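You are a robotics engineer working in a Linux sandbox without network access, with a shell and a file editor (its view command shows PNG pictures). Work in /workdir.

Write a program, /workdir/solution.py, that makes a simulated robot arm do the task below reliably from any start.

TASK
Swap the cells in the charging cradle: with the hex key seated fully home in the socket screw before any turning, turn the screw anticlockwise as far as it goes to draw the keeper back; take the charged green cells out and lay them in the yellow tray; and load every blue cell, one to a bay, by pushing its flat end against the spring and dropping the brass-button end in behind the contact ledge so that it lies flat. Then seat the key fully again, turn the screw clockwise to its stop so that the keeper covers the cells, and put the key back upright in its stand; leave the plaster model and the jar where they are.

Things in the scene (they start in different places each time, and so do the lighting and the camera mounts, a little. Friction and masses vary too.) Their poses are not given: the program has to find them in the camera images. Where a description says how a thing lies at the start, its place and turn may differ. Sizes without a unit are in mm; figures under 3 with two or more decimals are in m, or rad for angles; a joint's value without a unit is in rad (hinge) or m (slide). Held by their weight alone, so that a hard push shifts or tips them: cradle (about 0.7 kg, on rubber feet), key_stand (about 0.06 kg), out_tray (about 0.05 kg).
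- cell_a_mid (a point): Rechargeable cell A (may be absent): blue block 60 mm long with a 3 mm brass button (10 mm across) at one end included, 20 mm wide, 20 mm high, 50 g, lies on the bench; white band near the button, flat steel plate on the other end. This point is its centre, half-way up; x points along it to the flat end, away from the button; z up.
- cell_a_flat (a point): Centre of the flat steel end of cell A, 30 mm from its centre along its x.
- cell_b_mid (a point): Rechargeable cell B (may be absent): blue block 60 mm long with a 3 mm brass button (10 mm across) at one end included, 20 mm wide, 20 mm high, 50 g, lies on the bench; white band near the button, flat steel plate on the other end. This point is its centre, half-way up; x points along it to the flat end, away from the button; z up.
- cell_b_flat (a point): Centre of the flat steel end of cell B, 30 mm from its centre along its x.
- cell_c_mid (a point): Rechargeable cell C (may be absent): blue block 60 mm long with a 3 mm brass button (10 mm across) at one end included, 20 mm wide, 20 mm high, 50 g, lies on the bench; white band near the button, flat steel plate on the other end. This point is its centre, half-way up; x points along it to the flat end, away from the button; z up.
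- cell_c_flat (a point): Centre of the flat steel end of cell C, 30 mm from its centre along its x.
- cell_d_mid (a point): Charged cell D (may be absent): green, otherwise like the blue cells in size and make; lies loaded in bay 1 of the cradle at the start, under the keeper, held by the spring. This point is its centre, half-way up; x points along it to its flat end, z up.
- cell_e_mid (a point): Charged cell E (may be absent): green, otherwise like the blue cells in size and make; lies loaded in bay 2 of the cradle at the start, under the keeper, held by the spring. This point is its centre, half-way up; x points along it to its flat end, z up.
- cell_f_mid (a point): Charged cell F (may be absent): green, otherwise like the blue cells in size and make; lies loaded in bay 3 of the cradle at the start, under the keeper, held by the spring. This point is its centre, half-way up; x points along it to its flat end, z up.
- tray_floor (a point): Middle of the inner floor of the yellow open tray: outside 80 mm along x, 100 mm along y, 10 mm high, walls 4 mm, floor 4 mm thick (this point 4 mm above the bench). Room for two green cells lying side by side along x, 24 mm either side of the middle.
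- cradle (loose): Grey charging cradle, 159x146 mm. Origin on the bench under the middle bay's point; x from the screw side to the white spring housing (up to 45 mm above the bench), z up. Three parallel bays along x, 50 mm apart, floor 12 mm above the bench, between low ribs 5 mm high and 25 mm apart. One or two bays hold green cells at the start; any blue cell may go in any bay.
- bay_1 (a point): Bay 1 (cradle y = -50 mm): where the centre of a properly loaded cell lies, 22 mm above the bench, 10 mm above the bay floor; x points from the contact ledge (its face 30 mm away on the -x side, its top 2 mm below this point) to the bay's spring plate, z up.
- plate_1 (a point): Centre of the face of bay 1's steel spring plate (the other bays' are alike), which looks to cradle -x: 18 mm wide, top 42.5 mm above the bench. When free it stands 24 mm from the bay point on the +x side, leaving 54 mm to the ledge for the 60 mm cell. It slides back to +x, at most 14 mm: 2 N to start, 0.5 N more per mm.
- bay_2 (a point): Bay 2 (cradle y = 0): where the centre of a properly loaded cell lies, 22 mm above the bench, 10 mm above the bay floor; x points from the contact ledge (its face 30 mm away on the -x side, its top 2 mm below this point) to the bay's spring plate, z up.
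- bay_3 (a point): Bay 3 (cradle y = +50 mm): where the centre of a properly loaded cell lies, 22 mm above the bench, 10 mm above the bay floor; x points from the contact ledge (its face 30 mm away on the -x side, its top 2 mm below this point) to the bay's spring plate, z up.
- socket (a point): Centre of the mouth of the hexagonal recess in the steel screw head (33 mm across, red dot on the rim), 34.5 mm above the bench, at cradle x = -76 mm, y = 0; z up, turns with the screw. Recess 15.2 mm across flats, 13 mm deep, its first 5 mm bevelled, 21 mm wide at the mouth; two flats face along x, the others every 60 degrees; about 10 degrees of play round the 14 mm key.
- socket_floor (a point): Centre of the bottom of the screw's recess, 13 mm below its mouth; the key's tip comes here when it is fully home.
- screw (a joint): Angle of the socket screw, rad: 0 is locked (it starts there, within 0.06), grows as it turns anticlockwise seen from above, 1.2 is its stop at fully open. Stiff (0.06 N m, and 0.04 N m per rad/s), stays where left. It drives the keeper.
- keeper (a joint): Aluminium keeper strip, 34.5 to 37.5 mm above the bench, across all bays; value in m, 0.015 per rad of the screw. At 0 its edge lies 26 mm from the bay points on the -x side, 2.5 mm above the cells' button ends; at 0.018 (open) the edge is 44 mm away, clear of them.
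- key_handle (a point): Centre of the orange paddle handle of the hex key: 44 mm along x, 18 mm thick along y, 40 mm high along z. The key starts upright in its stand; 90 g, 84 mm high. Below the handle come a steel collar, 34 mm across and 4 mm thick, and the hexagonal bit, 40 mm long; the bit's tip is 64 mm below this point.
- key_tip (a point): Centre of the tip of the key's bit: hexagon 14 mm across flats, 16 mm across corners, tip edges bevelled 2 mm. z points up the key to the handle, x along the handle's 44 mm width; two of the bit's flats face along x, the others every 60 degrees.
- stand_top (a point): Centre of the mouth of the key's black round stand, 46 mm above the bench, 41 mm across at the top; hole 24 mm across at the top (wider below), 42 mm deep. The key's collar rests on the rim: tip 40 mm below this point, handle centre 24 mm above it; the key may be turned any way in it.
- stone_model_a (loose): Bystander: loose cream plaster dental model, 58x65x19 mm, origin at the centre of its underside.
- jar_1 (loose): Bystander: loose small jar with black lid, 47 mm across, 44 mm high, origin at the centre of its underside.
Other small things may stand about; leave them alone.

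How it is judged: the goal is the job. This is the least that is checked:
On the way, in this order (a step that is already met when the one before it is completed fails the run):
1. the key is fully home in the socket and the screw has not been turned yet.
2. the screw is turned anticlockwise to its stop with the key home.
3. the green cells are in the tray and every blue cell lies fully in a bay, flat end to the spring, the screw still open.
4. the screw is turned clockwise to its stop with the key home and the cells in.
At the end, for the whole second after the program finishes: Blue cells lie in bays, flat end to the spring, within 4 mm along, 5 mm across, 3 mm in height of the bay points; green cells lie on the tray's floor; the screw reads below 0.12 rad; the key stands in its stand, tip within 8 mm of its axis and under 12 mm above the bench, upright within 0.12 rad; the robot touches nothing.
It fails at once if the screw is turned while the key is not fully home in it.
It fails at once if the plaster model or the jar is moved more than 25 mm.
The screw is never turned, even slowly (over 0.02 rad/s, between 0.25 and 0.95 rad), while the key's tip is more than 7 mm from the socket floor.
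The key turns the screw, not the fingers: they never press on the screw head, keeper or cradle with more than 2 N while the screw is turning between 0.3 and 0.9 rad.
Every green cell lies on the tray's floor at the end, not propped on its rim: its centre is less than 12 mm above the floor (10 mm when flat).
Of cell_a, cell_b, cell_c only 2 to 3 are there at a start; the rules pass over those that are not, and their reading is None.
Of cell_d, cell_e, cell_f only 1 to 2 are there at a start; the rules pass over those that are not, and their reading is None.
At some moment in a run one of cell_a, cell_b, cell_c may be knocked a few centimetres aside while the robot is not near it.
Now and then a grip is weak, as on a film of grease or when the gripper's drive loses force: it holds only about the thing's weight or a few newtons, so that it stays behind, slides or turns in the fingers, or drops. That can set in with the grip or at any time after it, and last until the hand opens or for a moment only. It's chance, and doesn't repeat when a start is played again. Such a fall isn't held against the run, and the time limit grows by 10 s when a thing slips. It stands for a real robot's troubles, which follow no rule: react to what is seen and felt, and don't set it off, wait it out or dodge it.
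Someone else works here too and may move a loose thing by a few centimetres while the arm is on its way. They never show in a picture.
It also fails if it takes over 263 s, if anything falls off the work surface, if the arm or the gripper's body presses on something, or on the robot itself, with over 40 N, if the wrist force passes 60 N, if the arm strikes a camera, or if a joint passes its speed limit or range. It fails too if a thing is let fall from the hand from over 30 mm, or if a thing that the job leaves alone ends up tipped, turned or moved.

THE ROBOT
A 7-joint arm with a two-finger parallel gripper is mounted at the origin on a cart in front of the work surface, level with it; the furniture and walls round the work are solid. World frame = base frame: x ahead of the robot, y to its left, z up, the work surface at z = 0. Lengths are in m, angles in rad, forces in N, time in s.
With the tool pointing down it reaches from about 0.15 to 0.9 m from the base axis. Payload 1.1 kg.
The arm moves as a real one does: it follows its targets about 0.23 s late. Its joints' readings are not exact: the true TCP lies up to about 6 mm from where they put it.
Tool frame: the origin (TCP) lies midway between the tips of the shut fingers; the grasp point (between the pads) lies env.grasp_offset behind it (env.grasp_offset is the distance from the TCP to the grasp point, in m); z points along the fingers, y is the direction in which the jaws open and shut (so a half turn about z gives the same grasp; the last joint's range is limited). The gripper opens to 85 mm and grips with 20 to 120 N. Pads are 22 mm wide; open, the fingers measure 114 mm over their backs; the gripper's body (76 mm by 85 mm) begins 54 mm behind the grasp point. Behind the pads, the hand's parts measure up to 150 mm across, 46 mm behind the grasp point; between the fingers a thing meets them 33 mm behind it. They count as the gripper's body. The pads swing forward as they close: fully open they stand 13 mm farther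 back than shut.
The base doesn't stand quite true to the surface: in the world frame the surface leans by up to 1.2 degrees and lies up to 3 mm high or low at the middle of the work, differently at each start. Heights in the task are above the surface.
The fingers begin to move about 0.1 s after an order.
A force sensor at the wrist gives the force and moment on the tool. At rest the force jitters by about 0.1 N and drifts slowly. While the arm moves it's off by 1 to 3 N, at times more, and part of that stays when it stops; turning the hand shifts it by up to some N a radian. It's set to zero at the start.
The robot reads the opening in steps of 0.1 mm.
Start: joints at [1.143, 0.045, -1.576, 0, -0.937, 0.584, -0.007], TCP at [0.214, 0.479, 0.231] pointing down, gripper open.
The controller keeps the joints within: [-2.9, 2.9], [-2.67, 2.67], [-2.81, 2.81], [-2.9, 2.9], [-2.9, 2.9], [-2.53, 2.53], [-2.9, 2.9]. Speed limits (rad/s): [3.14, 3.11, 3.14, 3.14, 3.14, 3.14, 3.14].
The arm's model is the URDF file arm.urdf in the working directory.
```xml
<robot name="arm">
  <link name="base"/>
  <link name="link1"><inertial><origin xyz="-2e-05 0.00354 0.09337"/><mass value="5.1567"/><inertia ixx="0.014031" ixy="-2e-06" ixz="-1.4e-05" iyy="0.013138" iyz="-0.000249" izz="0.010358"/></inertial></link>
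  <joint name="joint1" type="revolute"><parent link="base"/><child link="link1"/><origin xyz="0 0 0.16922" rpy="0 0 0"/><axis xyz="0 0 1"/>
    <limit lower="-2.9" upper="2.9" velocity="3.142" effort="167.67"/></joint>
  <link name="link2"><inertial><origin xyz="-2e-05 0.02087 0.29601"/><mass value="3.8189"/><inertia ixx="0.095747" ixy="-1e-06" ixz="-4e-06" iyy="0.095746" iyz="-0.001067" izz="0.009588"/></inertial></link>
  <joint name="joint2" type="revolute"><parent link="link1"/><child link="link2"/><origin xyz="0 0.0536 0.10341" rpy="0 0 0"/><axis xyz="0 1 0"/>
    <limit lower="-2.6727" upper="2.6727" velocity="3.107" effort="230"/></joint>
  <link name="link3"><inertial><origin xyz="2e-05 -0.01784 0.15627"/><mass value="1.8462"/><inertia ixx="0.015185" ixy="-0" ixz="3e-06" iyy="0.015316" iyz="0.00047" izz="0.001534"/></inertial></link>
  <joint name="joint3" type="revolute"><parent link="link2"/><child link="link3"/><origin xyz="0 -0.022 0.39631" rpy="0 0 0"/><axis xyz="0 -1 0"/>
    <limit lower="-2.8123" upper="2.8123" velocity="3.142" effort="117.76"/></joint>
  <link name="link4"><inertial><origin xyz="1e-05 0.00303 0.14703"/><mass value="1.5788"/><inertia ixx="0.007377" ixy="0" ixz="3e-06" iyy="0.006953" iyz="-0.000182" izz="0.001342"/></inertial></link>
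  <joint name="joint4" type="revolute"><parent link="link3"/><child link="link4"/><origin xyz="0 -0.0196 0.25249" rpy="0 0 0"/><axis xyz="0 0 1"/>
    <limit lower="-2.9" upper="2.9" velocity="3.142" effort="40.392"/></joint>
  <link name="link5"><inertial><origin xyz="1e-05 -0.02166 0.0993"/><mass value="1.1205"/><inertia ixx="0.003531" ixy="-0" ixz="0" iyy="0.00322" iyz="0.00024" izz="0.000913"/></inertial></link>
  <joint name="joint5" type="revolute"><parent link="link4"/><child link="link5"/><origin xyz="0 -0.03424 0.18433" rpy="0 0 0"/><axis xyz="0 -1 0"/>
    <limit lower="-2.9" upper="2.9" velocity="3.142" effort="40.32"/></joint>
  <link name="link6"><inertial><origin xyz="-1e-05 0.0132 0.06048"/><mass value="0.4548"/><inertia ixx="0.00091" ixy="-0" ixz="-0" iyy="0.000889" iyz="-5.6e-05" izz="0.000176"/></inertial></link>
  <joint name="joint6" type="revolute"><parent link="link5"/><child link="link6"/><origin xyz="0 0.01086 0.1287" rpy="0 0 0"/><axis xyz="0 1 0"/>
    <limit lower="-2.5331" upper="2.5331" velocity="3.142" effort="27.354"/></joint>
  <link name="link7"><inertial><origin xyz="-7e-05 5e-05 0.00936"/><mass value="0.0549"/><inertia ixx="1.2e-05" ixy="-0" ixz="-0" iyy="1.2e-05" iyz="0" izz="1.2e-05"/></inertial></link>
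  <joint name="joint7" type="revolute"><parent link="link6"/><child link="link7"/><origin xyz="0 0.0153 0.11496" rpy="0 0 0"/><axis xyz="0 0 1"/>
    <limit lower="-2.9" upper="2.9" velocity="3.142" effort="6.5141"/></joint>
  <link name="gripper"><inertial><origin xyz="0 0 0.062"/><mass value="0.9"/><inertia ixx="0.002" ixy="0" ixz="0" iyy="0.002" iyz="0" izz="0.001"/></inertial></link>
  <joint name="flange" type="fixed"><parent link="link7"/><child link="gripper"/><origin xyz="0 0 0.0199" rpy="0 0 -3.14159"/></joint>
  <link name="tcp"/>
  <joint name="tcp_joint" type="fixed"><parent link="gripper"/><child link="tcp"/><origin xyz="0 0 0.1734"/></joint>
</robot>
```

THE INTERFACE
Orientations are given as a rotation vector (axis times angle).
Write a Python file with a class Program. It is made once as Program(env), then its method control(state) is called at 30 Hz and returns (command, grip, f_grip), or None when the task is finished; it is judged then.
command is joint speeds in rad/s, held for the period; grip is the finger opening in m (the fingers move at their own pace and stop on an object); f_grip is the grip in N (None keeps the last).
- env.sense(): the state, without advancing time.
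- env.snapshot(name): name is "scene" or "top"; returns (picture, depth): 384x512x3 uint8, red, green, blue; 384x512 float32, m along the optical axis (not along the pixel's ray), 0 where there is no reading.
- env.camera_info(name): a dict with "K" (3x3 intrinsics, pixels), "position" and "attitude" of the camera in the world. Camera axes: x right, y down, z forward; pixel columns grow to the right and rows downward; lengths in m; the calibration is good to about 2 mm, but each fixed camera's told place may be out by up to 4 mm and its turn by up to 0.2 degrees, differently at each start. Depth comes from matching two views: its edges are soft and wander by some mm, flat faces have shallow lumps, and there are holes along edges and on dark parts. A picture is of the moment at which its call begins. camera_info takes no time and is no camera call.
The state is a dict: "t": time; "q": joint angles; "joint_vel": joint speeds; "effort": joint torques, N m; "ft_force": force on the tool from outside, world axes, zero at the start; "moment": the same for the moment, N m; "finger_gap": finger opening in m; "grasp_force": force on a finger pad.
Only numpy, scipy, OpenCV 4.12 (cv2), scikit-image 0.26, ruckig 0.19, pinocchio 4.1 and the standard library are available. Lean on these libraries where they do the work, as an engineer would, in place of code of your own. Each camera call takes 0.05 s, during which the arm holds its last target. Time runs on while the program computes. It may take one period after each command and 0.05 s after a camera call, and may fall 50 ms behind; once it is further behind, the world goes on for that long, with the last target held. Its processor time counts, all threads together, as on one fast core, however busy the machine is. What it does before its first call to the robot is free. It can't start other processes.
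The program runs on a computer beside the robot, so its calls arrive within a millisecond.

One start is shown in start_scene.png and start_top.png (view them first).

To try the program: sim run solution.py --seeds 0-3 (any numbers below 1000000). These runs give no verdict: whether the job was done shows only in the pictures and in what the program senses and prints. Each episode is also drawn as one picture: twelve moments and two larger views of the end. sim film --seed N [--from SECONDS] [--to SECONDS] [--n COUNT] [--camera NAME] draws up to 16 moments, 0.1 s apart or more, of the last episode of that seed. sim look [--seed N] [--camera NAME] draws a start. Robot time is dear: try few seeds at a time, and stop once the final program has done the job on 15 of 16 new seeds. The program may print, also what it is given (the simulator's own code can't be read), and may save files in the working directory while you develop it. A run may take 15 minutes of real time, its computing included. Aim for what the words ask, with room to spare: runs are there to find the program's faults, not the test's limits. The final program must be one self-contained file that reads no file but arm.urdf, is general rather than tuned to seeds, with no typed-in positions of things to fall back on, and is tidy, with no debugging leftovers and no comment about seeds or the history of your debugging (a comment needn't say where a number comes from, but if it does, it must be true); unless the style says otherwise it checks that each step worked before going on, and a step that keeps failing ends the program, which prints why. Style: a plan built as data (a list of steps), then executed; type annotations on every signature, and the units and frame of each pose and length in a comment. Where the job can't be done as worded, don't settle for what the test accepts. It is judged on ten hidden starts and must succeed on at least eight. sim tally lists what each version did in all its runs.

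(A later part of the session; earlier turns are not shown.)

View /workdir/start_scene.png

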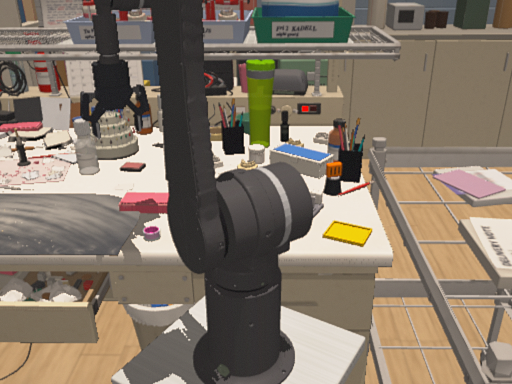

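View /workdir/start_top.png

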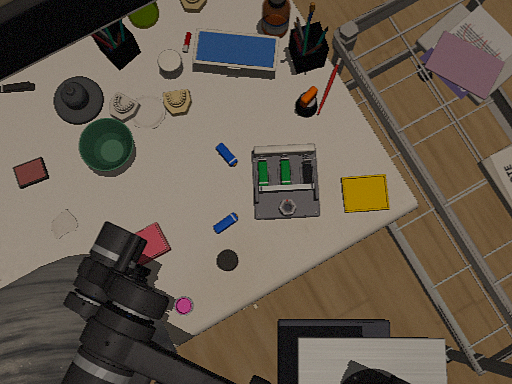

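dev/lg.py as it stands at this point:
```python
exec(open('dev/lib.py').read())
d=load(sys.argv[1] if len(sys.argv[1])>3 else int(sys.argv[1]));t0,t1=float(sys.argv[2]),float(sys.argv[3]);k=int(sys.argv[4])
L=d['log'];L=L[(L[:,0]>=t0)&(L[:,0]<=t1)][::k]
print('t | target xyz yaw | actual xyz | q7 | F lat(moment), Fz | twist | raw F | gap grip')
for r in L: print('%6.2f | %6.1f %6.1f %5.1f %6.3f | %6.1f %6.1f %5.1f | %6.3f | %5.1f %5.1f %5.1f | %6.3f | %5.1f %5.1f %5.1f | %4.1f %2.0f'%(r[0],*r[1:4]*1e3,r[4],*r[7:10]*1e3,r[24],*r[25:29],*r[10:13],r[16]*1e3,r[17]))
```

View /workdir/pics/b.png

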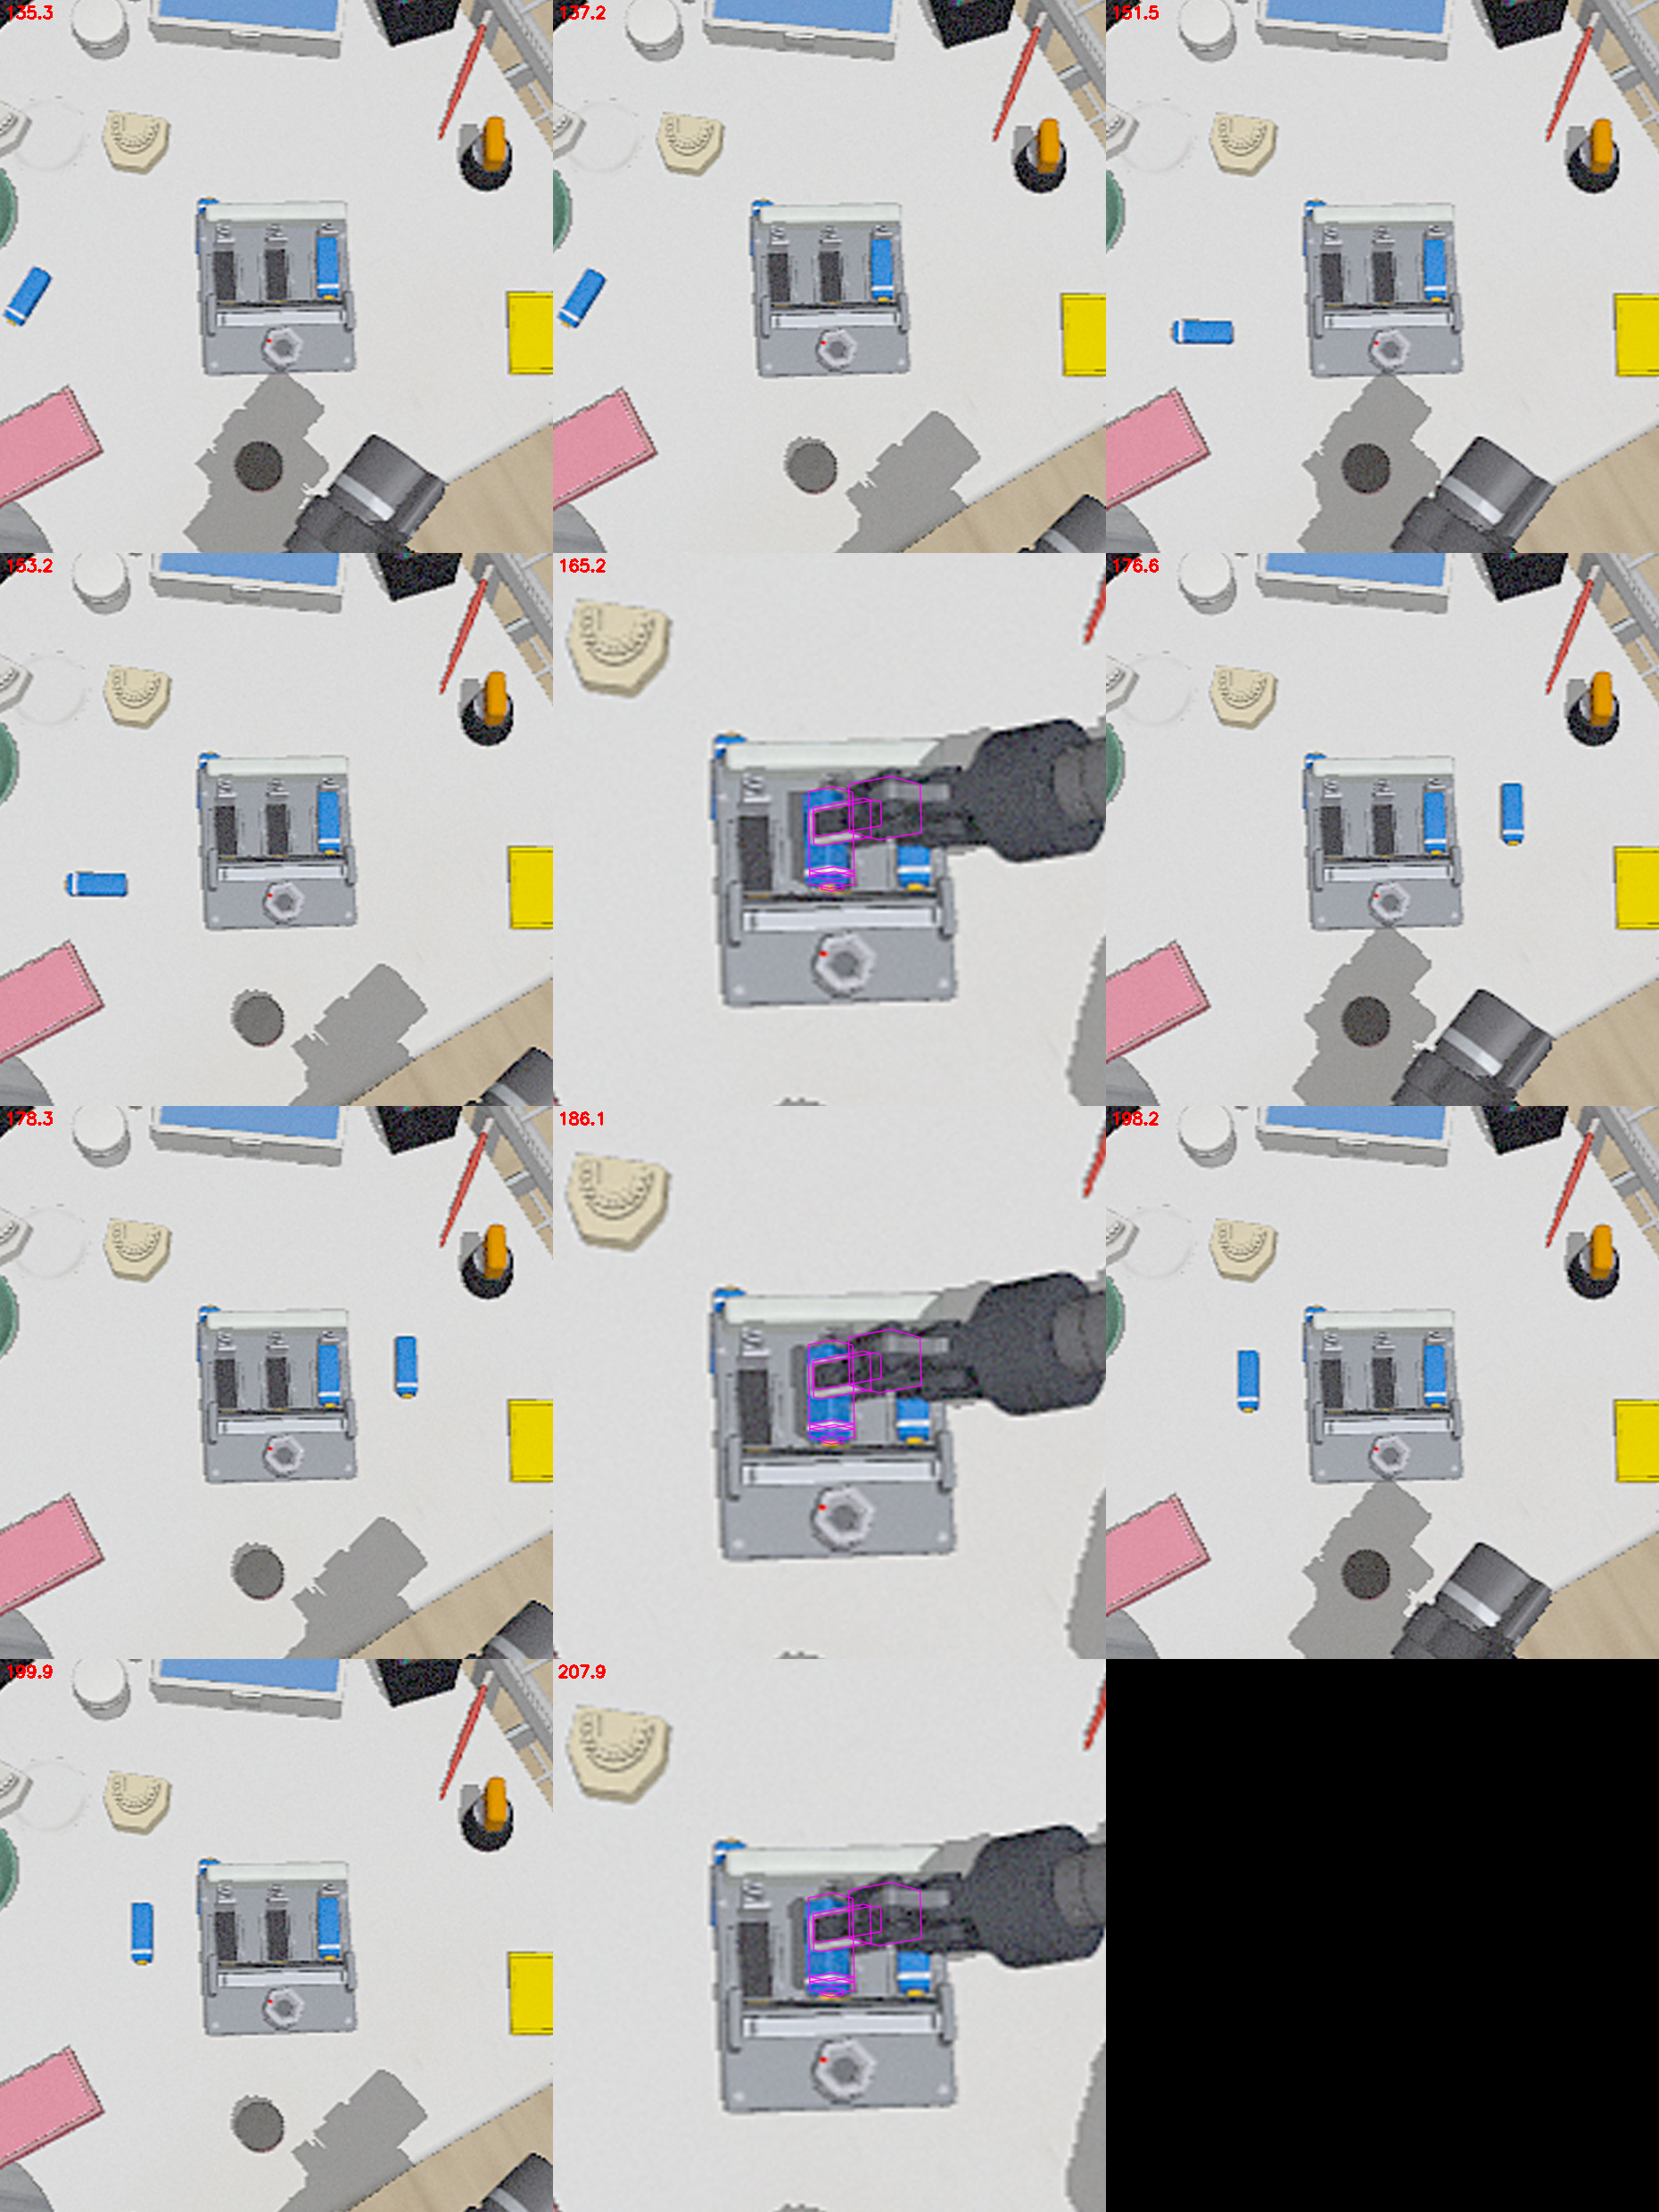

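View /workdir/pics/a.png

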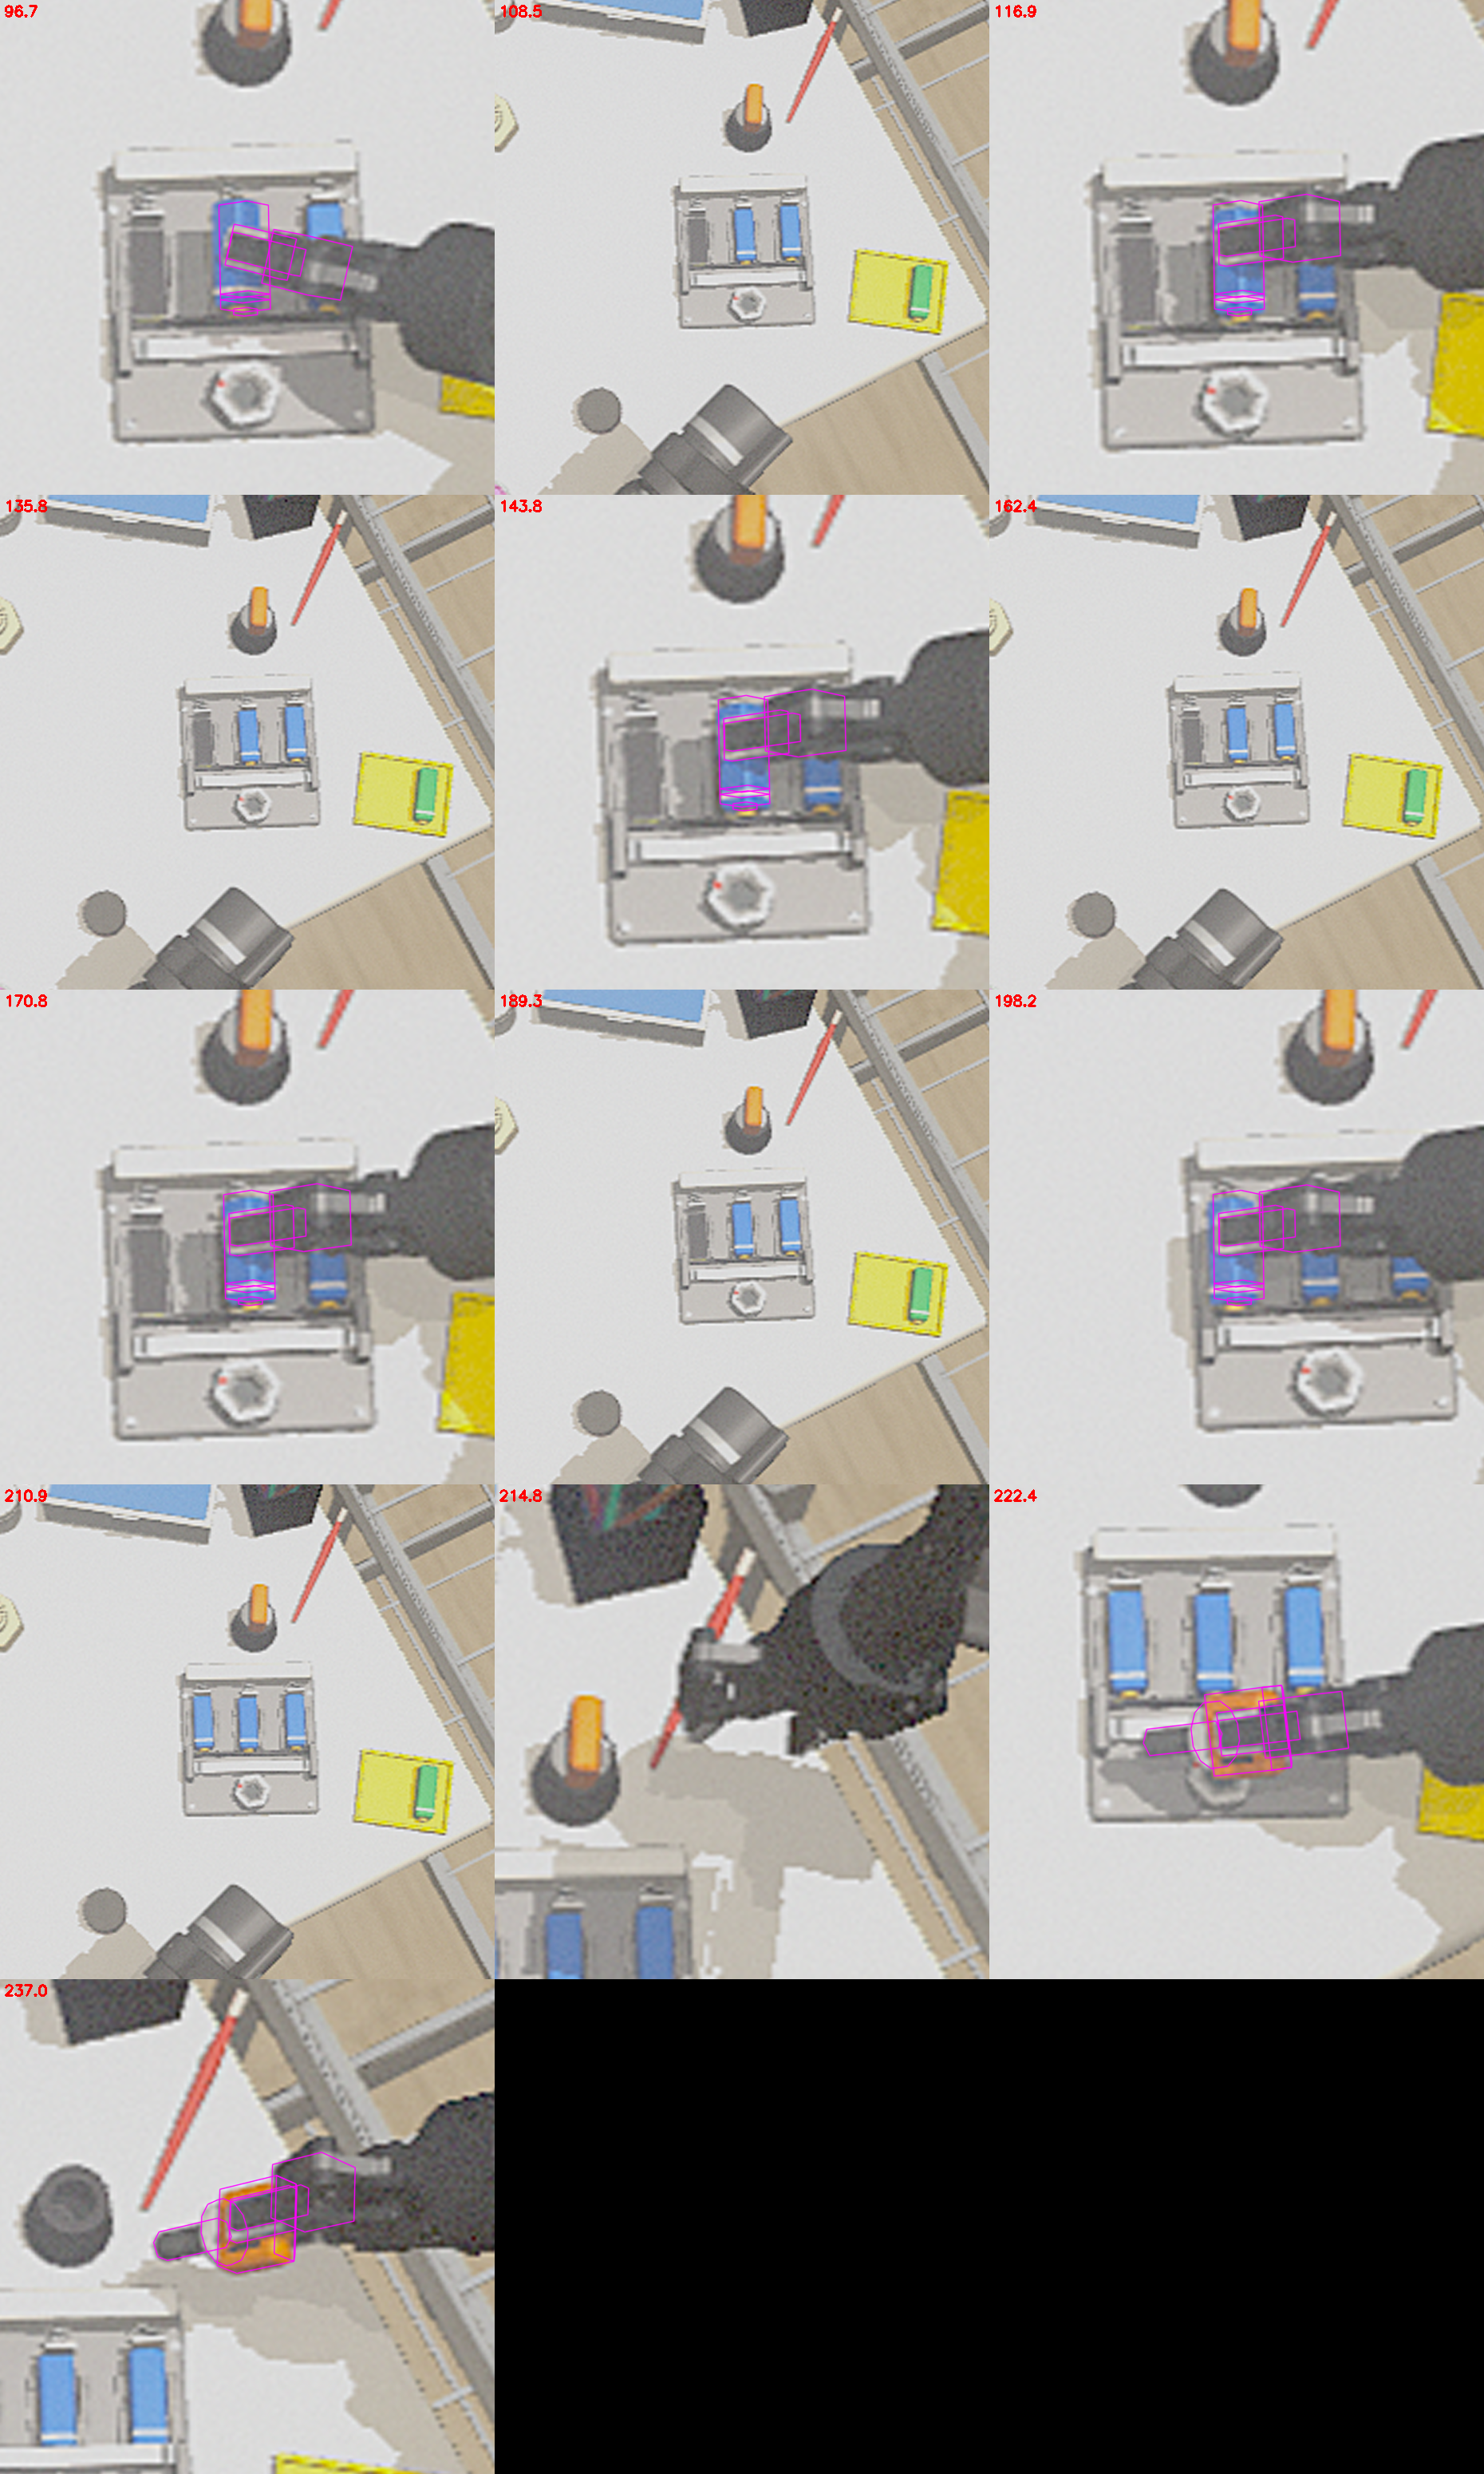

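```bash
cd /workdir && sed -n '1,/load blue cell 1/p' dev/runs/*6386.txt | grep -vE "green \[|key \[|stand|floor|cradle again" | cut -c1-150; python dev/lg.py 6664 102.4 105.8 3;  python dev/lg.py 6664 155.4 159.4 3; python dev/lg.py 6664 79.8 83.4 3
```

```text
        1.5 cradle [-0.0658, -0.0569] 0.002 0.0383 0.7565
        1.5 blue [0.3732, 0.3708, 0.01, 0.2882, 0.0, 0.0] 0.9102 0.8851 0.9189
        1.5 blue [0.5036, 0.4981, 0.01, 5.7648, 0.0, 0.0] 0.9253 0.9729 1.0015
        1.5 blue [0.5515, 0.3458, 0.01, 3.1042, 0.0, 0.0] 0.9791 0.9679 1.2226
        1.5 survey [[2.0713, 50.0157]] []
1.5 match the arm to the camera
        10.6 tips [-0.0021, 0.0033] 0.8457
        10.6 tips [-0.0024, 0.0035] 0.9365
        10.6 shift [0.418, 0.312, 0.0, 0.0, 0.0, 0.0] [-2.4313, 3.4818, 7.7073]
        13.5 cradle [0.0505, 0.0458] -0.0008 0.0426 0.7545
        13.5 blue [0.373, 0.3707, 0.01, 0.285, 0.0, 0.0] 0.9046 0.8851 0.8832
        13.5 blue [0.5037, 0.4982, 0.01, 5.7664, 0.0, 0.0] 0.9256 0.9729 1.0073
        13.5 blue [0.5515, 0.3458, 0.01, 3.107, 0.0, 0.0] 0.9777 0.9685 1.1915
        13.5 survey [[2.0037, 49.998]] []
13.5 open the keeper
        21.2 grasp 17.082 59.0804 [0.5624, 0.0729, -0.0324]
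        25.5 grip orange [-0.2459, 0.0327, -0.005] 0.8209
        25.5 cradle [-0.1383, -0.2758] 0.0018 0.0357 0.7534
        30.7 peck [0.5954, 0.3939, 0.5774] [-1.1821, -0.6497, 7.7162]
        34.9 stop 0.0101 0.0815 0.1085 [1.5122, -0.6782, 0.5785]
        36.1 socket error [-1.5275, -0.4041, 0.0]
        37.2 out [-0.0358, 0.0307, -0.3414]
        40.3 grip orange [-0.2876, -0.3462, -0.0263] 0.6182
        40.3 grip again orange [-0.3169, -0.0605, -0.0355] 0.4733
        46.3 stow [0.5986, 0.3102, -0.3583]
        50.6 cradle [-0.0997, -0.0241] 0.0002 1.2468 0.7557
        50.6 blue [0.3731, 0.3707, 0.01, 0.2836, 0.0, 0.0] 0.9088 0.8851 0.8755
        50.6 blue [0.4826, 0.519, 0.01, 5.7575, 0.0, 0.0] 0.9335 0.959 1.01
        50.6 blue [0.5515, 0.3459, 0.01, 3.107, 0.0, 0.0] 0.9795 0.9667 1.1761
        50.6 survey [[1.6521, 50.0795]] []
50.6 lay green cell 1 in the tray
        50.6 choose 6.42 [-0.006, 0.0, 0.002, 0.0, -0.0, 0.0] 0.042
        55.8 grasp 18.542 51.8866 [-2.939, -1.6572, 12.8148]
        62.5 lay [0.7033, 0.1732, 0.9196]
        66.1 cradle [3.7881, 18.6996] -0.0698 1.2899 0.2896
        66.1 blue [0.3733, 0.3709, 0.01, 0.2817, 0.0, 0.0] 0.9119 0.8851 0.9397
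        66.1 blue [0.4826, 0.5192, 0.01, 5.7693, 0.0, 0.0] 0.9344 0.9601 0.9756
        66.1 survey [] [[-0.3003, -20.3257]]
        68.4 cradle [0.1492, 0.0286] 0.0006 1.3427 0.7244
        68.4 blue [0.3729, 0.3707, 0.01, 0.2872, 0.0, 0.0] 0.9036 0.8851 0.8846
        68.4 blue [0.4826, 0.519, 0.01, 5.7644, 0.0, 0.0] 0.9296 0.9596 1.0005
        68.4 survey [] [[-0.4996, -20.2085]]
68.4 load blue cell 1
t | target xyz yaw | actual xyz | q7 | F lat(moment), Fz | twist | raw F | gap grip
102.41 |  500.0  158.3  35.8  0.100 |  501.0  158.7  31.5 |  0.188 |  -4.8   0.1  10.0 |  0.033 |  -6.2  -0.3  10.1 | 18.1 50
102.51 |  500.5  158.3  31.9  0.100 |  500.9  158.7  31.3 |  0.188 |  -5.4   0.4  12.3 |  0.043 |  -6.9  -0.2  12.4 | 18.1 51
102.61 |  502.1  158.5  32.0  0.100 |  500.9  158.7  31.3 |  0.188 |  -5.3   0.4  12.4 |  0.040 |  -6.7  -0.0  12.5 | 18.1 51
102.71 |  503.7  158.7  31.9  0.100 |  500.8  158.7  31.3 |  0.187 |  -4.4   0.6  11.6 |  0.052 |  -5.8  -0.1  11.8 | 18.1 51
102.81 |  505.3  158.8  31.7  0.100 |  500.9  158.7  31.4 |  0.187 |  -4.5   0.0  10.6 |  0.020 |  -5.7  -0.5  10.8 | 18.1 51
102.91 |  506.9  159.0  32.0  0.100 |  501.1  158.6  31.4 |  0.186 |  -8.4   1.3  14.3 |  0.077 |  -9.4   0.4  14.4 | 18.1 51
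103.01 |  508.5  159.1  32.8  0.100 |  501.2  158.6  31.3 |  0.186 | -12.9   1.9  18.8 |  0.111 | -13.9   0.7  19.0 | 18.1 51
103.11 |  510.1  159.3  33.6  0.100 |  501.6  158.6  31.4 |  0.185 | -15.9   1.2  20.0 |  0.112 | -16.4  -0.3  20.2 | 18.1 52
103.21 |  511.7  159.5  33.6  0.100 |  502.9  158.6  31.6 |  0.184 | -14.0   0.8  16.0 |  0.096 | -14.9   0.0  16.1 | 18.1 51
103.31 |  513.3  159.6  33.1  0.100 |  504.3  158.7  31.7 |  0.184 | -14.3   1.6  14.8 |  0.152 | -14.3   1.2  14.9 | 18.1 51
103.41 |  514.7  159.8  33.0  0.100 |  505.2  158.7  31.7 |  0.183 | -15.1   1.6  15.9 |  0.148 | -15.1   0.8  16.1 | 18.1 51
103.51 |  515.8  159.9  33.5  0.100 |  506.0  158.7  31.6 |  0.182 | -16.8   1.6  18.5 |  0.152 | -16.6   0.9  18.6 | 18.1 51
103.61 |  516.6  160.0  34.1  0.100 |  506.9  158.7  31.6 |  0.182 | -18.8   1.3  19.7 |  0.155 | -18.6   0.6  19.9 | 18.1 52
103.71 |  517.1  160.0  33.9  0.100 |  508.1  158.9  31.7 |  0.181 | -17.9   1.5  17.5 |  0.143 | -18.0   0.8  17.6 | 18.1 51
103.81 |  517.4  160.0  33.4  0.100 |  508.5  158.9  31.7 |  0.181 | -17.6   1.7  16.8 |  0.166 | -17.5   1.3  16.9 | 18.1 51
103.91 |  517.6  160.1  33.4  0.100 |  508.7  158.9  31.5 |  0.182 | -20.6   1.2  22.0 |  0.173 | -19.9   0.5  22.1 | 18.1 52
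104.01 |  517.9  160.1  34.3  0.100 |  508.4  158.9  31.0 |  0.186 | -23.4   2.9  26.9 |  0.263 | -23.7   1.7  27.0 | 18.1 52
104.11 |  518.3  160.1  34.6  0.100 |  508.2  158.8  30.9 |  0.191 | -24.2   4.5  24.8 |  0.301 | -24.3   2.7  24.9 | 18.1 52
104.21 |  518.4  160.1  33.1  0.100 |  510.2  158.6  30.9 |  0.197 | -15.1   1.0  12.0 |  0.139 | -15.4  -0.3  12.1 | 18.1 51
104.31 |  517.5  160.0  29.7  0.100 |  515.3  158.6  30.9 |  0.204 |  -5.3  -0.2  -1.2 |  0.042 |  -4.0   0.2  -1.0 | 18.1 49
104.41 |  516.6  160.0  28.2  0.100 |  515.9  158.5  30.0 |  0.211 |  -7.5  -0.0   7.3 |  0.067 |  -8.7  -0.9   7.4 | 18.1 50
104.51 |  515.8  159.9  28.7  0.100 |  515.3  158.4  28.9 |  0.220 | -10.3  -0.6  16.6 |  0.058 | -14.0  -1.2  16.8 | 18.1 51
104.61 |  514.9  159.8  29.6  0.100 |  514.8  158.4  28.3 |  0.228 | -10.9  -0.9  19.7 |  0.057 | -15.4  -1.6  19.8 | 18.1 52
104.71 |  514.0  159.7  29.4  0.100 |  514.5  158.4  28.2 |  0.238 |  -9.3  -0.7  15.7 |  0.039 | -12.7  -1.6  15.8 | 18.1 51
104.81 |  513.2  159.6  28.2  0.100 |  514.4  158.5  28.1 |  0.248 |  -7.3  -0.4  11.4 |  0.044 |  -9.3  -1.2  11.5 | 18.1 51
104.91 |  512.2  159.5  27.6  0.100 |  514.3  158.5  28.1 |  0.259 |  -6.9  -0.6  13.2 |  0.040 |  -8.9  -1.5  13.3 | 18.1 51
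105.01 |  511.3  159.4  27.7  0.100 |  514.2  158.5  28.1 |  0.270 |  -5.5  -1.3  13.9 | -0.023 |  -8.1  -2.3  14.1 | 18.1 51
105.11 |  510.8  159.4  27.7  0.100 |  514.1  158.6  28.2 |  0.277 |  -3.7  -2.2  11.1 | -0.101 |  -4.3  -2.9  11.2 | 18.1 51
105.21 |  509.4  159.2  27.6  0.100 |  514.0  158.6  28.2 |  0.280 |  -1.8  -2.5   9.1 | -0.136 |  -2.1  -3.2   9.2 | 18.1 50
105.31 |  508.2  159.1  27.5  0.100 |  513.9  158.7  28.3 |  0.282 |  -0.1  -2.6   6.8 | -0.137 |   0.1  -3.2   7.0 | 18.1 50
105.41 |  508.1  159.1  27.5  0.100 |  513.6  158.7  28.5 |  0.284 |   0.9  -2.2   6.0 | -0.140 |   1.3  -2.0   6.1 | 18.1 50
105.51 |  508.1  159.1  27.5  0.100 |  513.2  158.9  28.7 |  0.285 |   1.4  -1.9   6.2 | -0.134 |   1.3  -1.9   6.3 | 18.1 50
105.61 |  508.1  159.1  27.5  0.100 |  512.9  159.0  28.8 |  0.285 |   1.5  -1.8   6.3 | -0.127 |   1.9  -1.9   6.4 | 18.1 50
105.71 |  508.1  159.1  27.5  0.100 |  511.3  158.8  27.6 |  0.286 |  -1.0  -0.2   0.4 |  0.009 |   0.6  -0.2   0.5 | 29.6  0
t | target xyz yaw | actual xyz | q7 | F lat(moment), Fz | twist | raw F | gap grip
155.41 |  511.9  158.6  21.1  0.100 |  513.5  159.0  24.6 |  0.130 |  -3.2  -0.3   1.6 |  0.014 |  -2.4  -0.6   1.2 | 18.5 51
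155.51 |  511.9  158.6  27.4  0.100 |  513.4  159.0  24.1 |  0.130 |  -4.6  -0.5   9.5 |  0.008 |  -2.6  -0.8   9.1 | 18.5 52
155.61 |  512.9  158.7  24.0  0.100 |  513.4  159.0  24.1 |  0.130 |  -4.6  -0.4   9.8 |  0.016 |  -2.6  -0.8   9.4 | 18.5 52
155.71 |  514.5  158.9  23.8  0.100 |  513.4  159.0  24.1 |  0.130 |  -4.6  -0.4   9.7 |  0.017 |  -2.6  -0.9   9.3 | 18.5 52
155.81 |  516.1  159.0  23.8  0.100 |  513.4  159.0  24.1 |  0.130 |  -4.8  -0.5  10.2 |  0.013 |  -2.6  -0.9   9.8 | 18.5 52
155.91 |  517.7  159.2  24.2  0.100 |  513.5  159.0  24.0 |  0.130 |  -8.4  -1.2  13.7 |  0.049 |  -5.6  -2.0  13.3 | 18.5 53
156.01 |  519.3  159.3  24.6  0.100 |  513.6  159.1  24.0 |  0.130 | -11.4  -2.4  15.0 |  0.062 |  -7.6  -2.7  14.6 | 18.5 53
156.11 |  520.9  159.5  24.9  0.100 |  513.7  159.1  24.1 |  0.130 | -13.3  -3.3  15.3 |  0.094 |  -8.9  -3.5  14.9 | 18.5 53
156.21 |  522.5  159.7  25.0  0.100 |  513.8  159.2  24.2 |  0.130 | -15.1  -4.3  15.4 |  0.119 | -10.6  -4.2  15.0 | 18.5 53
156.31 |  524.1  159.8  25.0  0.100 |  514.4  159.3  24.2 |  0.130 | -16.5  -4.1  15.1 |  0.109 | -12.0  -3.9  14.7 | 18.5 53
156.41 |  525.7  160.0  24.9  0.100 |  515.4  159.6  24.2 |  0.130 | -16.8  -4.8  14.5 |  0.143 | -12.2  -4.9  14.1 | 18.5 52
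156.51 |  527.3  160.1  25.0  0.100 |  516.2  159.8  24.2 |  0.129 | -18.1  -5.4  15.5 |  0.145 | -13.3  -5.4  15.1 | 18.5 53
156.61 |  528.7  160.3  25.0  0.100 |  517.1  160.0  24.2 |  0.129 | -19.3  -5.7  15.6 |  0.157 | -14.6  -5.4  15.2 | 18.5 53
156.71 |  529.7  160.4  25.0  0.100 |  518.0  160.3  24.2 |  0.129 | -19.3  -5.9  14.8 |  0.146 | -15.1  -5.8  14.4 | 18.5 52
156.81 |  530.5  160.5  25.1  0.100 |  518.9  160.5  24.3 |  0.129 | -20.7  -6.1  15.9 |  0.186 | -15.4  -5.4  15.5 | 18.5 53
156.91 |  531.0  160.5  25.0  0.100 |  519.7  160.6  24.3 |  0.129 | -20.2  -6.0  16.0 |  0.172 | -15.4  -5.8  15.6 | 18.5 53
157.01 |  531.4  160.5  24.5  0.100 |  520.2  160.6  24.2 |  0.129 | -18.5  -5.8  14.9 |  0.155 | -13.7  -5.6  14.5 | 18.5 53
157.11 |  531.7  160.6  24.9  0.100 |  520.3  160.7  24.1 |  0.129 | -25.1  -6.8  21.8 |  0.191 | -18.2  -6.7  21.4 | 18.5 53
157.21 |  532.2  160.6  25.5  0.100 |  520.1  160.6  23.9 |  0.129 | -24.4  -5.0  22.4 |  0.162 | -17.7  -4.8  22.0 | 18.5 53
157.31 |  532.8  160.7  25.2  0.100 |  519.9  160.6  23.8 |  0.131 | -24.1  -3.4  19.2 |  0.099 | -19.0  -3.3  18.8 | 18.5 53
157.41 |  533.4  160.7  25.0  0.100 |  519.8  160.5  23.5 |  0.133 | -24.8  -3.0  19.1 |  0.077 | -18.9  -3.0  18.7 | 18.5 53
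157.51 |  534.0  160.8  25.0  0.100 |  519.6  160.5  23.3 |  0.135 | -25.3  -2.9  18.3 |  0.094 | -19.9  -3.3  17.8 | 18.5 53
157.61 |  534.6  160.9  24.9  0.100 |  519.8  160.5  23.2 |  0.136 | -25.7  -3.0  18.0 |  0.085 | -19.8  -3.1  17.6 | 18.5 53
157.71 |  535.2  160.9  25.2  0.100 |  519.8  160.5  23.1 |  0.136 | -27.0  -3.0  20.0 |  0.101 | -21.0  -3.3  19.6 | 18.5 53
157.81 |  535.7  161.0  25.4  0.100 |  520.1  160.6  23.1 |  0.136 | -26.4  -3.2  19.6 |  0.101 | -22.0  -3.9  19.2 | 18.5 53
157.91 |  536.1  161.0  25.2  0.100 |  521.0  160.7  23.1 |  0.136 | -26.3  -2.9  18.3 |  0.084 | -22.0  -2.9  17.9 | 18.5 53
158.01 |  535.8  161.0  24.4  0.100 |  524.4  161.1  22.9 |  0.137 | -20.9  -2.5  15.1 |  0.079 | -17.4  -3.1  14.6 | 18.5 53
158.11 |  535.0  160.9  23.7  0.100 |  526.2  161.3  22.6 |  0.139 | -20.4  -2.2  15.8 |  0.079 | -16.8  -2.6  15.4 | 18.5 53
158.21 |  534.2  160.8  23.7  0.100 |  525.9  161.3  22.3 |  0.142 | -20.8  -2.3  19.0 |  0.072 | -16.4  -3.1  18.5 | 18.5 53
158.31 |  533.4  160.7  23.8  0.100 |  525.7  161.3  22.0 |  0.145 | -20.7  -2.1  19.8 |  0.074 | -16.6  -2.8  19.4 | 18.5 53
158.41 |  532.6  160.7  23.4  0.100 |  525.5  161.3  21.7 |  0.148 | -19.7  -2.1  17.3 |  0.071 | -16.0  -2.2  16.9 | 18.5 53
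158.51 |  531.8  160.6  22.9  0.100 |  525.2  161.3  21.5 |  0.151 | -18.8  -1.8  16.7 |  0.071 | -15.8  -2.5  16.3 | 18.5 53
158.61 |  531.0  160.5  23.0  0.100 |  525.0  161.3  21.2 |  0.155 | -17.5  -1.7  17.1 |  0.078 | -15.3  -1.9  16.7 | 18.5 53
158.71 |  530.6  160.5  22.9  0.100 |  524.8  161.2  21.0 |  0.158 | -15.9  -1.8  16.1 |  0.054 | -13.8  -2.0  15.7 | 18.5 53
158.81 |  529.3  160.3  22.6  0.100 |  524.7  161.2  20.9 |  0.159 | -15.1  -1.7  15.9 |  0.054 | -13.5  -2.3  15.5 | 18.5 53
158.91 |  525.4  159.9  21.6  0.100 |  524.7  161.2  20.8 |  0.160 | -14.4  -1.9  15.5 |  0.055 | -12.4  -2.2  15.1 | 18.5 53
159.01 |  521.8  159.6  20.8  0.100 |  524.6  161.2  20.7 |  0.161 | -12.0  -2.0  16.6 |  0.039 |  -9.8  -2.5  16.2 | 18.5 53
159.11 |  520.9  159.5  20.6  0.100 |  524.5  161.3  20.7 |  0.161 |  -7.8  -2.5  14.6 |  0.012 |  -6.1  -2.6  14.2 | 18.5 53
159.21 |  520.9  159.5  20.6  0.100 |  524.4  161.3  20.7 |  0.162 |  -4.1  -2.7  12.8 | -0.007 |  -2.6  -2.8  12.4 | 18.5 53
159.31 |  520.9  159.5  20.6  0.100 |  524.4  161.3  20.7 |  0.163 |  -2.2  -2.7  12.1 | -0.020 |  -1.0  -2.6  11.7 | 18.5 53
t | target xyz yaw | actual xyz | q7 | F lat(moment), Fz | twist | raw F | gap grip
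 79.81 |  498.8  108.1  30.4  0.075 |  499.7  108.3  27.3 |  0.079 |  -5.0  -0.5   8.6 |  0.012 |  -2.8  -1.0   8.4 | 18.4 52
 79.91 |  499.3  108.1  27.3  0.075 |  499.7  108.3  27.3 |  0.079 |  -4.9  -0.5   9.3 |  0.001 |  -3.0  -1.0   9.1 | 18.4 52
 80.01 |  500.9  108.2  27.0  0.075 |  499.7  108.3  27.3 |  0.079 |  -5.0  -0.5   9.3 |  0.016 |  -2.8  -1.1   9.1 | 18.4 52
 80.11 |  502.5  108.4  26.8  0.075 |  499.7  108.3  27.3 |  0.079 |  -4.8  -0.4   9.4 |  0.008 |  -2.8  -0.6   9.2 | 18.4 52
 80.21 |  504.1  108.5  27.3  0.075 |  499.7  108.3  27.1 |  0.079 |  -7.8  -0.8  14.8 |  0.003 |  -4.8  -0.9  14.6 | 18.4 53
 80.31 |  505.7  108.6  27.9  0.075 |  499.8  108.3  27.1 |  0.079 | -10.6  -1.6  15.7 |  0.031 |  -6.4  -1.8  15.6 | 18.4 53
 80.41 |  507.3  108.7  28.3  0.075 |  500.0  108.4  27.2 |  0.079 | -13.4  -2.4  16.7 |  0.060 |  -9.2  -2.3  16.5 | 18.4 53
 80.51 |  508.9  108.8  28.4  0.075 |  500.1  108.4  27.4 |  0.079 | -15.3  -3.1  15.8 |  0.078 | -11.0  -2.6  15.6 | 18.4 53
 80.61 |  510.5  108.9  28.4  0.075 |  500.5  108.5  27.5 |  0.079 | -16.1  -3.0  15.3 |  0.081 | -11.4  -2.8  15.1 | 18.4 53
 80.71 |  512.1  109.1  28.4  0.075 |  501.6  108.7  27.5 |  0.078 | -16.1  -3.8  15.2 |  0.098 | -11.6  -3.5  15.0 | 18.4 53
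 80.81 |  513.7  109.2  28.4  0.075 |  502.6  108.8  27.5 |  0.078 | -17.7  -3.6  15.0 |  0.094 | -12.8  -2.9  14.9 | 18.4 53
 80.91 |  515.2  109.3  28.3  0.075 |  503.7  108.9  27.5 |  0.078 | -18.3  -3.5  15.0 |  0.090 | -14.2  -3.1  14.8 | 18.4 53
 81.01 |  516.4  109.4  28.3  0.075 |  504.7  108.9  27.5 |  0.078 | -18.7  -3.5  15.0 |  0.094 | -14.0  -3.8  14.8 | 18.4 53
 81.11 |  517.3  109.5  28.4  0.075 |  505.7  109.0  27.5 |  0.078 | -19.4  -3.6  15.6 |  0.107 | -14.5  -3.7  15.4 | 18.4 53
 81.21 |  517.8  109.5  28.3  0.075 |  506.6  109.1  27.6 |  0.078 | -19.8  -3.6  15.9 |  0.096 | -15.2  -3.8  15.7 | 18.4 53
 81.31 |  518.2  109.5  27.9  0.075 |  507.0  109.1  27.5 |  0.078 | -19.8  -3.6  15.6 |  0.112 | -15.1  -3.7  15.4 | 18.4 53
 81.41 |  518.7  109.6  27.7  0.075 |  507.2  109.1  27.4 |  0.078 | -22.7  -4.1  19.5 |  0.133 | -17.3  -4.0  19.3 | 18.4 53
 81.51 |  519.1  109.6  28.1  0.075 |  507.0  109.1  27.1 |  0.078 | -23.7  -2.8  21.7 |  0.102 | -18.3  -3.1  21.5 | 18.4 53
 81.61 |  519.7  109.6  28.1  0.075 |  506.8  109.0  26.8 |  0.078 | -24.7  -1.0  20.8 |  0.069 | -19.9  -1.3  20.6 | 18.4 53
 81.71 |  520.3  109.7  28.2  0.075 |  506.6  109.0  26.6 |  0.080 | -25.1  -1.3  18.9 |  0.081 | -19.5  -2.1  18.8 | 18.4 53
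 81.81 |  520.9  109.7  28.0  0.075 |  506.5  109.0  26.4 |  0.081 | -24.9  -2.0  18.1 |  0.092 | -19.9  -2.4  17.9 | 18.4 53
 81.91 |  521.4  109.8  27.5  0.075 |  508.3  109.4  26.1 |  0.081 | -21.1  -1.2  16.5 |  0.094 | -17.0  -2.2  16.3 | 18.4 53
 82.01 |  520.9  109.7  26.7  0.075 |  510.8  109.7  25.9 |  0.081 | -20.7  -0.8  16.6 |  0.109 | -16.6  -1.2  16.4 | 18.4 53
 82.11 |  520.3  109.7  26.7  0.075 |  510.6  109.7  25.6 |  0.082 | -22.4  -1.0  19.6 |  0.137 | -17.2  -1.0  19.4 | 18.4 53
 82.21 |  519.9  109.7  26.8  0.075 |  510.4  109.7  25.3 |  0.084 | -22.5  -0.8  20.5 |  0.121 | -18.0  -1.3  20.3 | 18.4 53
 82.31 |  519.6  109.6  26.5  0.075 |  510.2  109.7  24.9 |  0.085 | -21.2  -0.8  19.8 |  0.113 | -17.4  -1.1  19.6 | 18.4 53
 82.41 |  519.4  109.6  26.0  0.075 |  510.0  109.6  24.6 |  0.087 | -21.4  -0.6  18.6 |  0.117 | -16.8  -0.7  18.4 | 18.4 53
 82.51 |  519.4  109.6  25.6  0.075 |  509.9  109.6  24.2 |  0.089 | -21.1  -0.5  19.0 |  0.143 | -18.1  -1.1  18.8 | 18.4 53
 82.61 |  519.4  109.6  25.5  0.075 |  509.8  109.6  23.8 |  0.092 | -21.4  -0.3  19.7 |  0.136 | -18.2  -0.6  19.6 | 18.4 54
 82.71 |  519.5  109.6  26.1  0.075 |  509.7  109.6  23.5 |  0.094 | -21.7  -0.5  21.9 |  0.130 | -18.4  -0.4  21.7 | 18.4 54
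 82.81 |  519.5  109.6  26.2  0.075 |  509.8  109.6  23.5 |  0.095 | -21.0  -0.4  19.8 |  0.124 | -17.4  -0.9  19.7 | 18.4 54
 82.91 |  518.2  109.5  25.8  0.075 |  511.8  109.8  23.2 |  0.096 | -14.2  -0.1  10.1 |  0.098 | -11.2  -1.1   9.9 | 18.4 52
 83.01 |  514.0  109.2  24.5  0.075 |  512.7  109.8  23.0 |  0.096 | -13.7  -0.0  11.2 |  0.099 | -12.0  -0.9  11.1 | 18.4 53
 83.11 |  509.5  108.9  23.1  0.075 |  512.6  109.8  22.9 |  0.097 | -11.8  -0.3  12.4 |  0.110 | -10.4  -0.7  12.2 | 18.4 53
 83.21 |  507.7  108.7  22.6  0.075 |  512.5  109.8  22.8 |  0.097 |  -7.5  -0.7  12.7 |  0.098 |  -6.7  -1.0  12.5 | 18.4 53
 83.31 |  507.6  108.7  22.5  0.075 |  512.4  109.8  22.8 |  0.098 |  -3.4  -1.0  11.6 |  0.146 |  -2.7  -0.3  11.4 | 18.4 53
```

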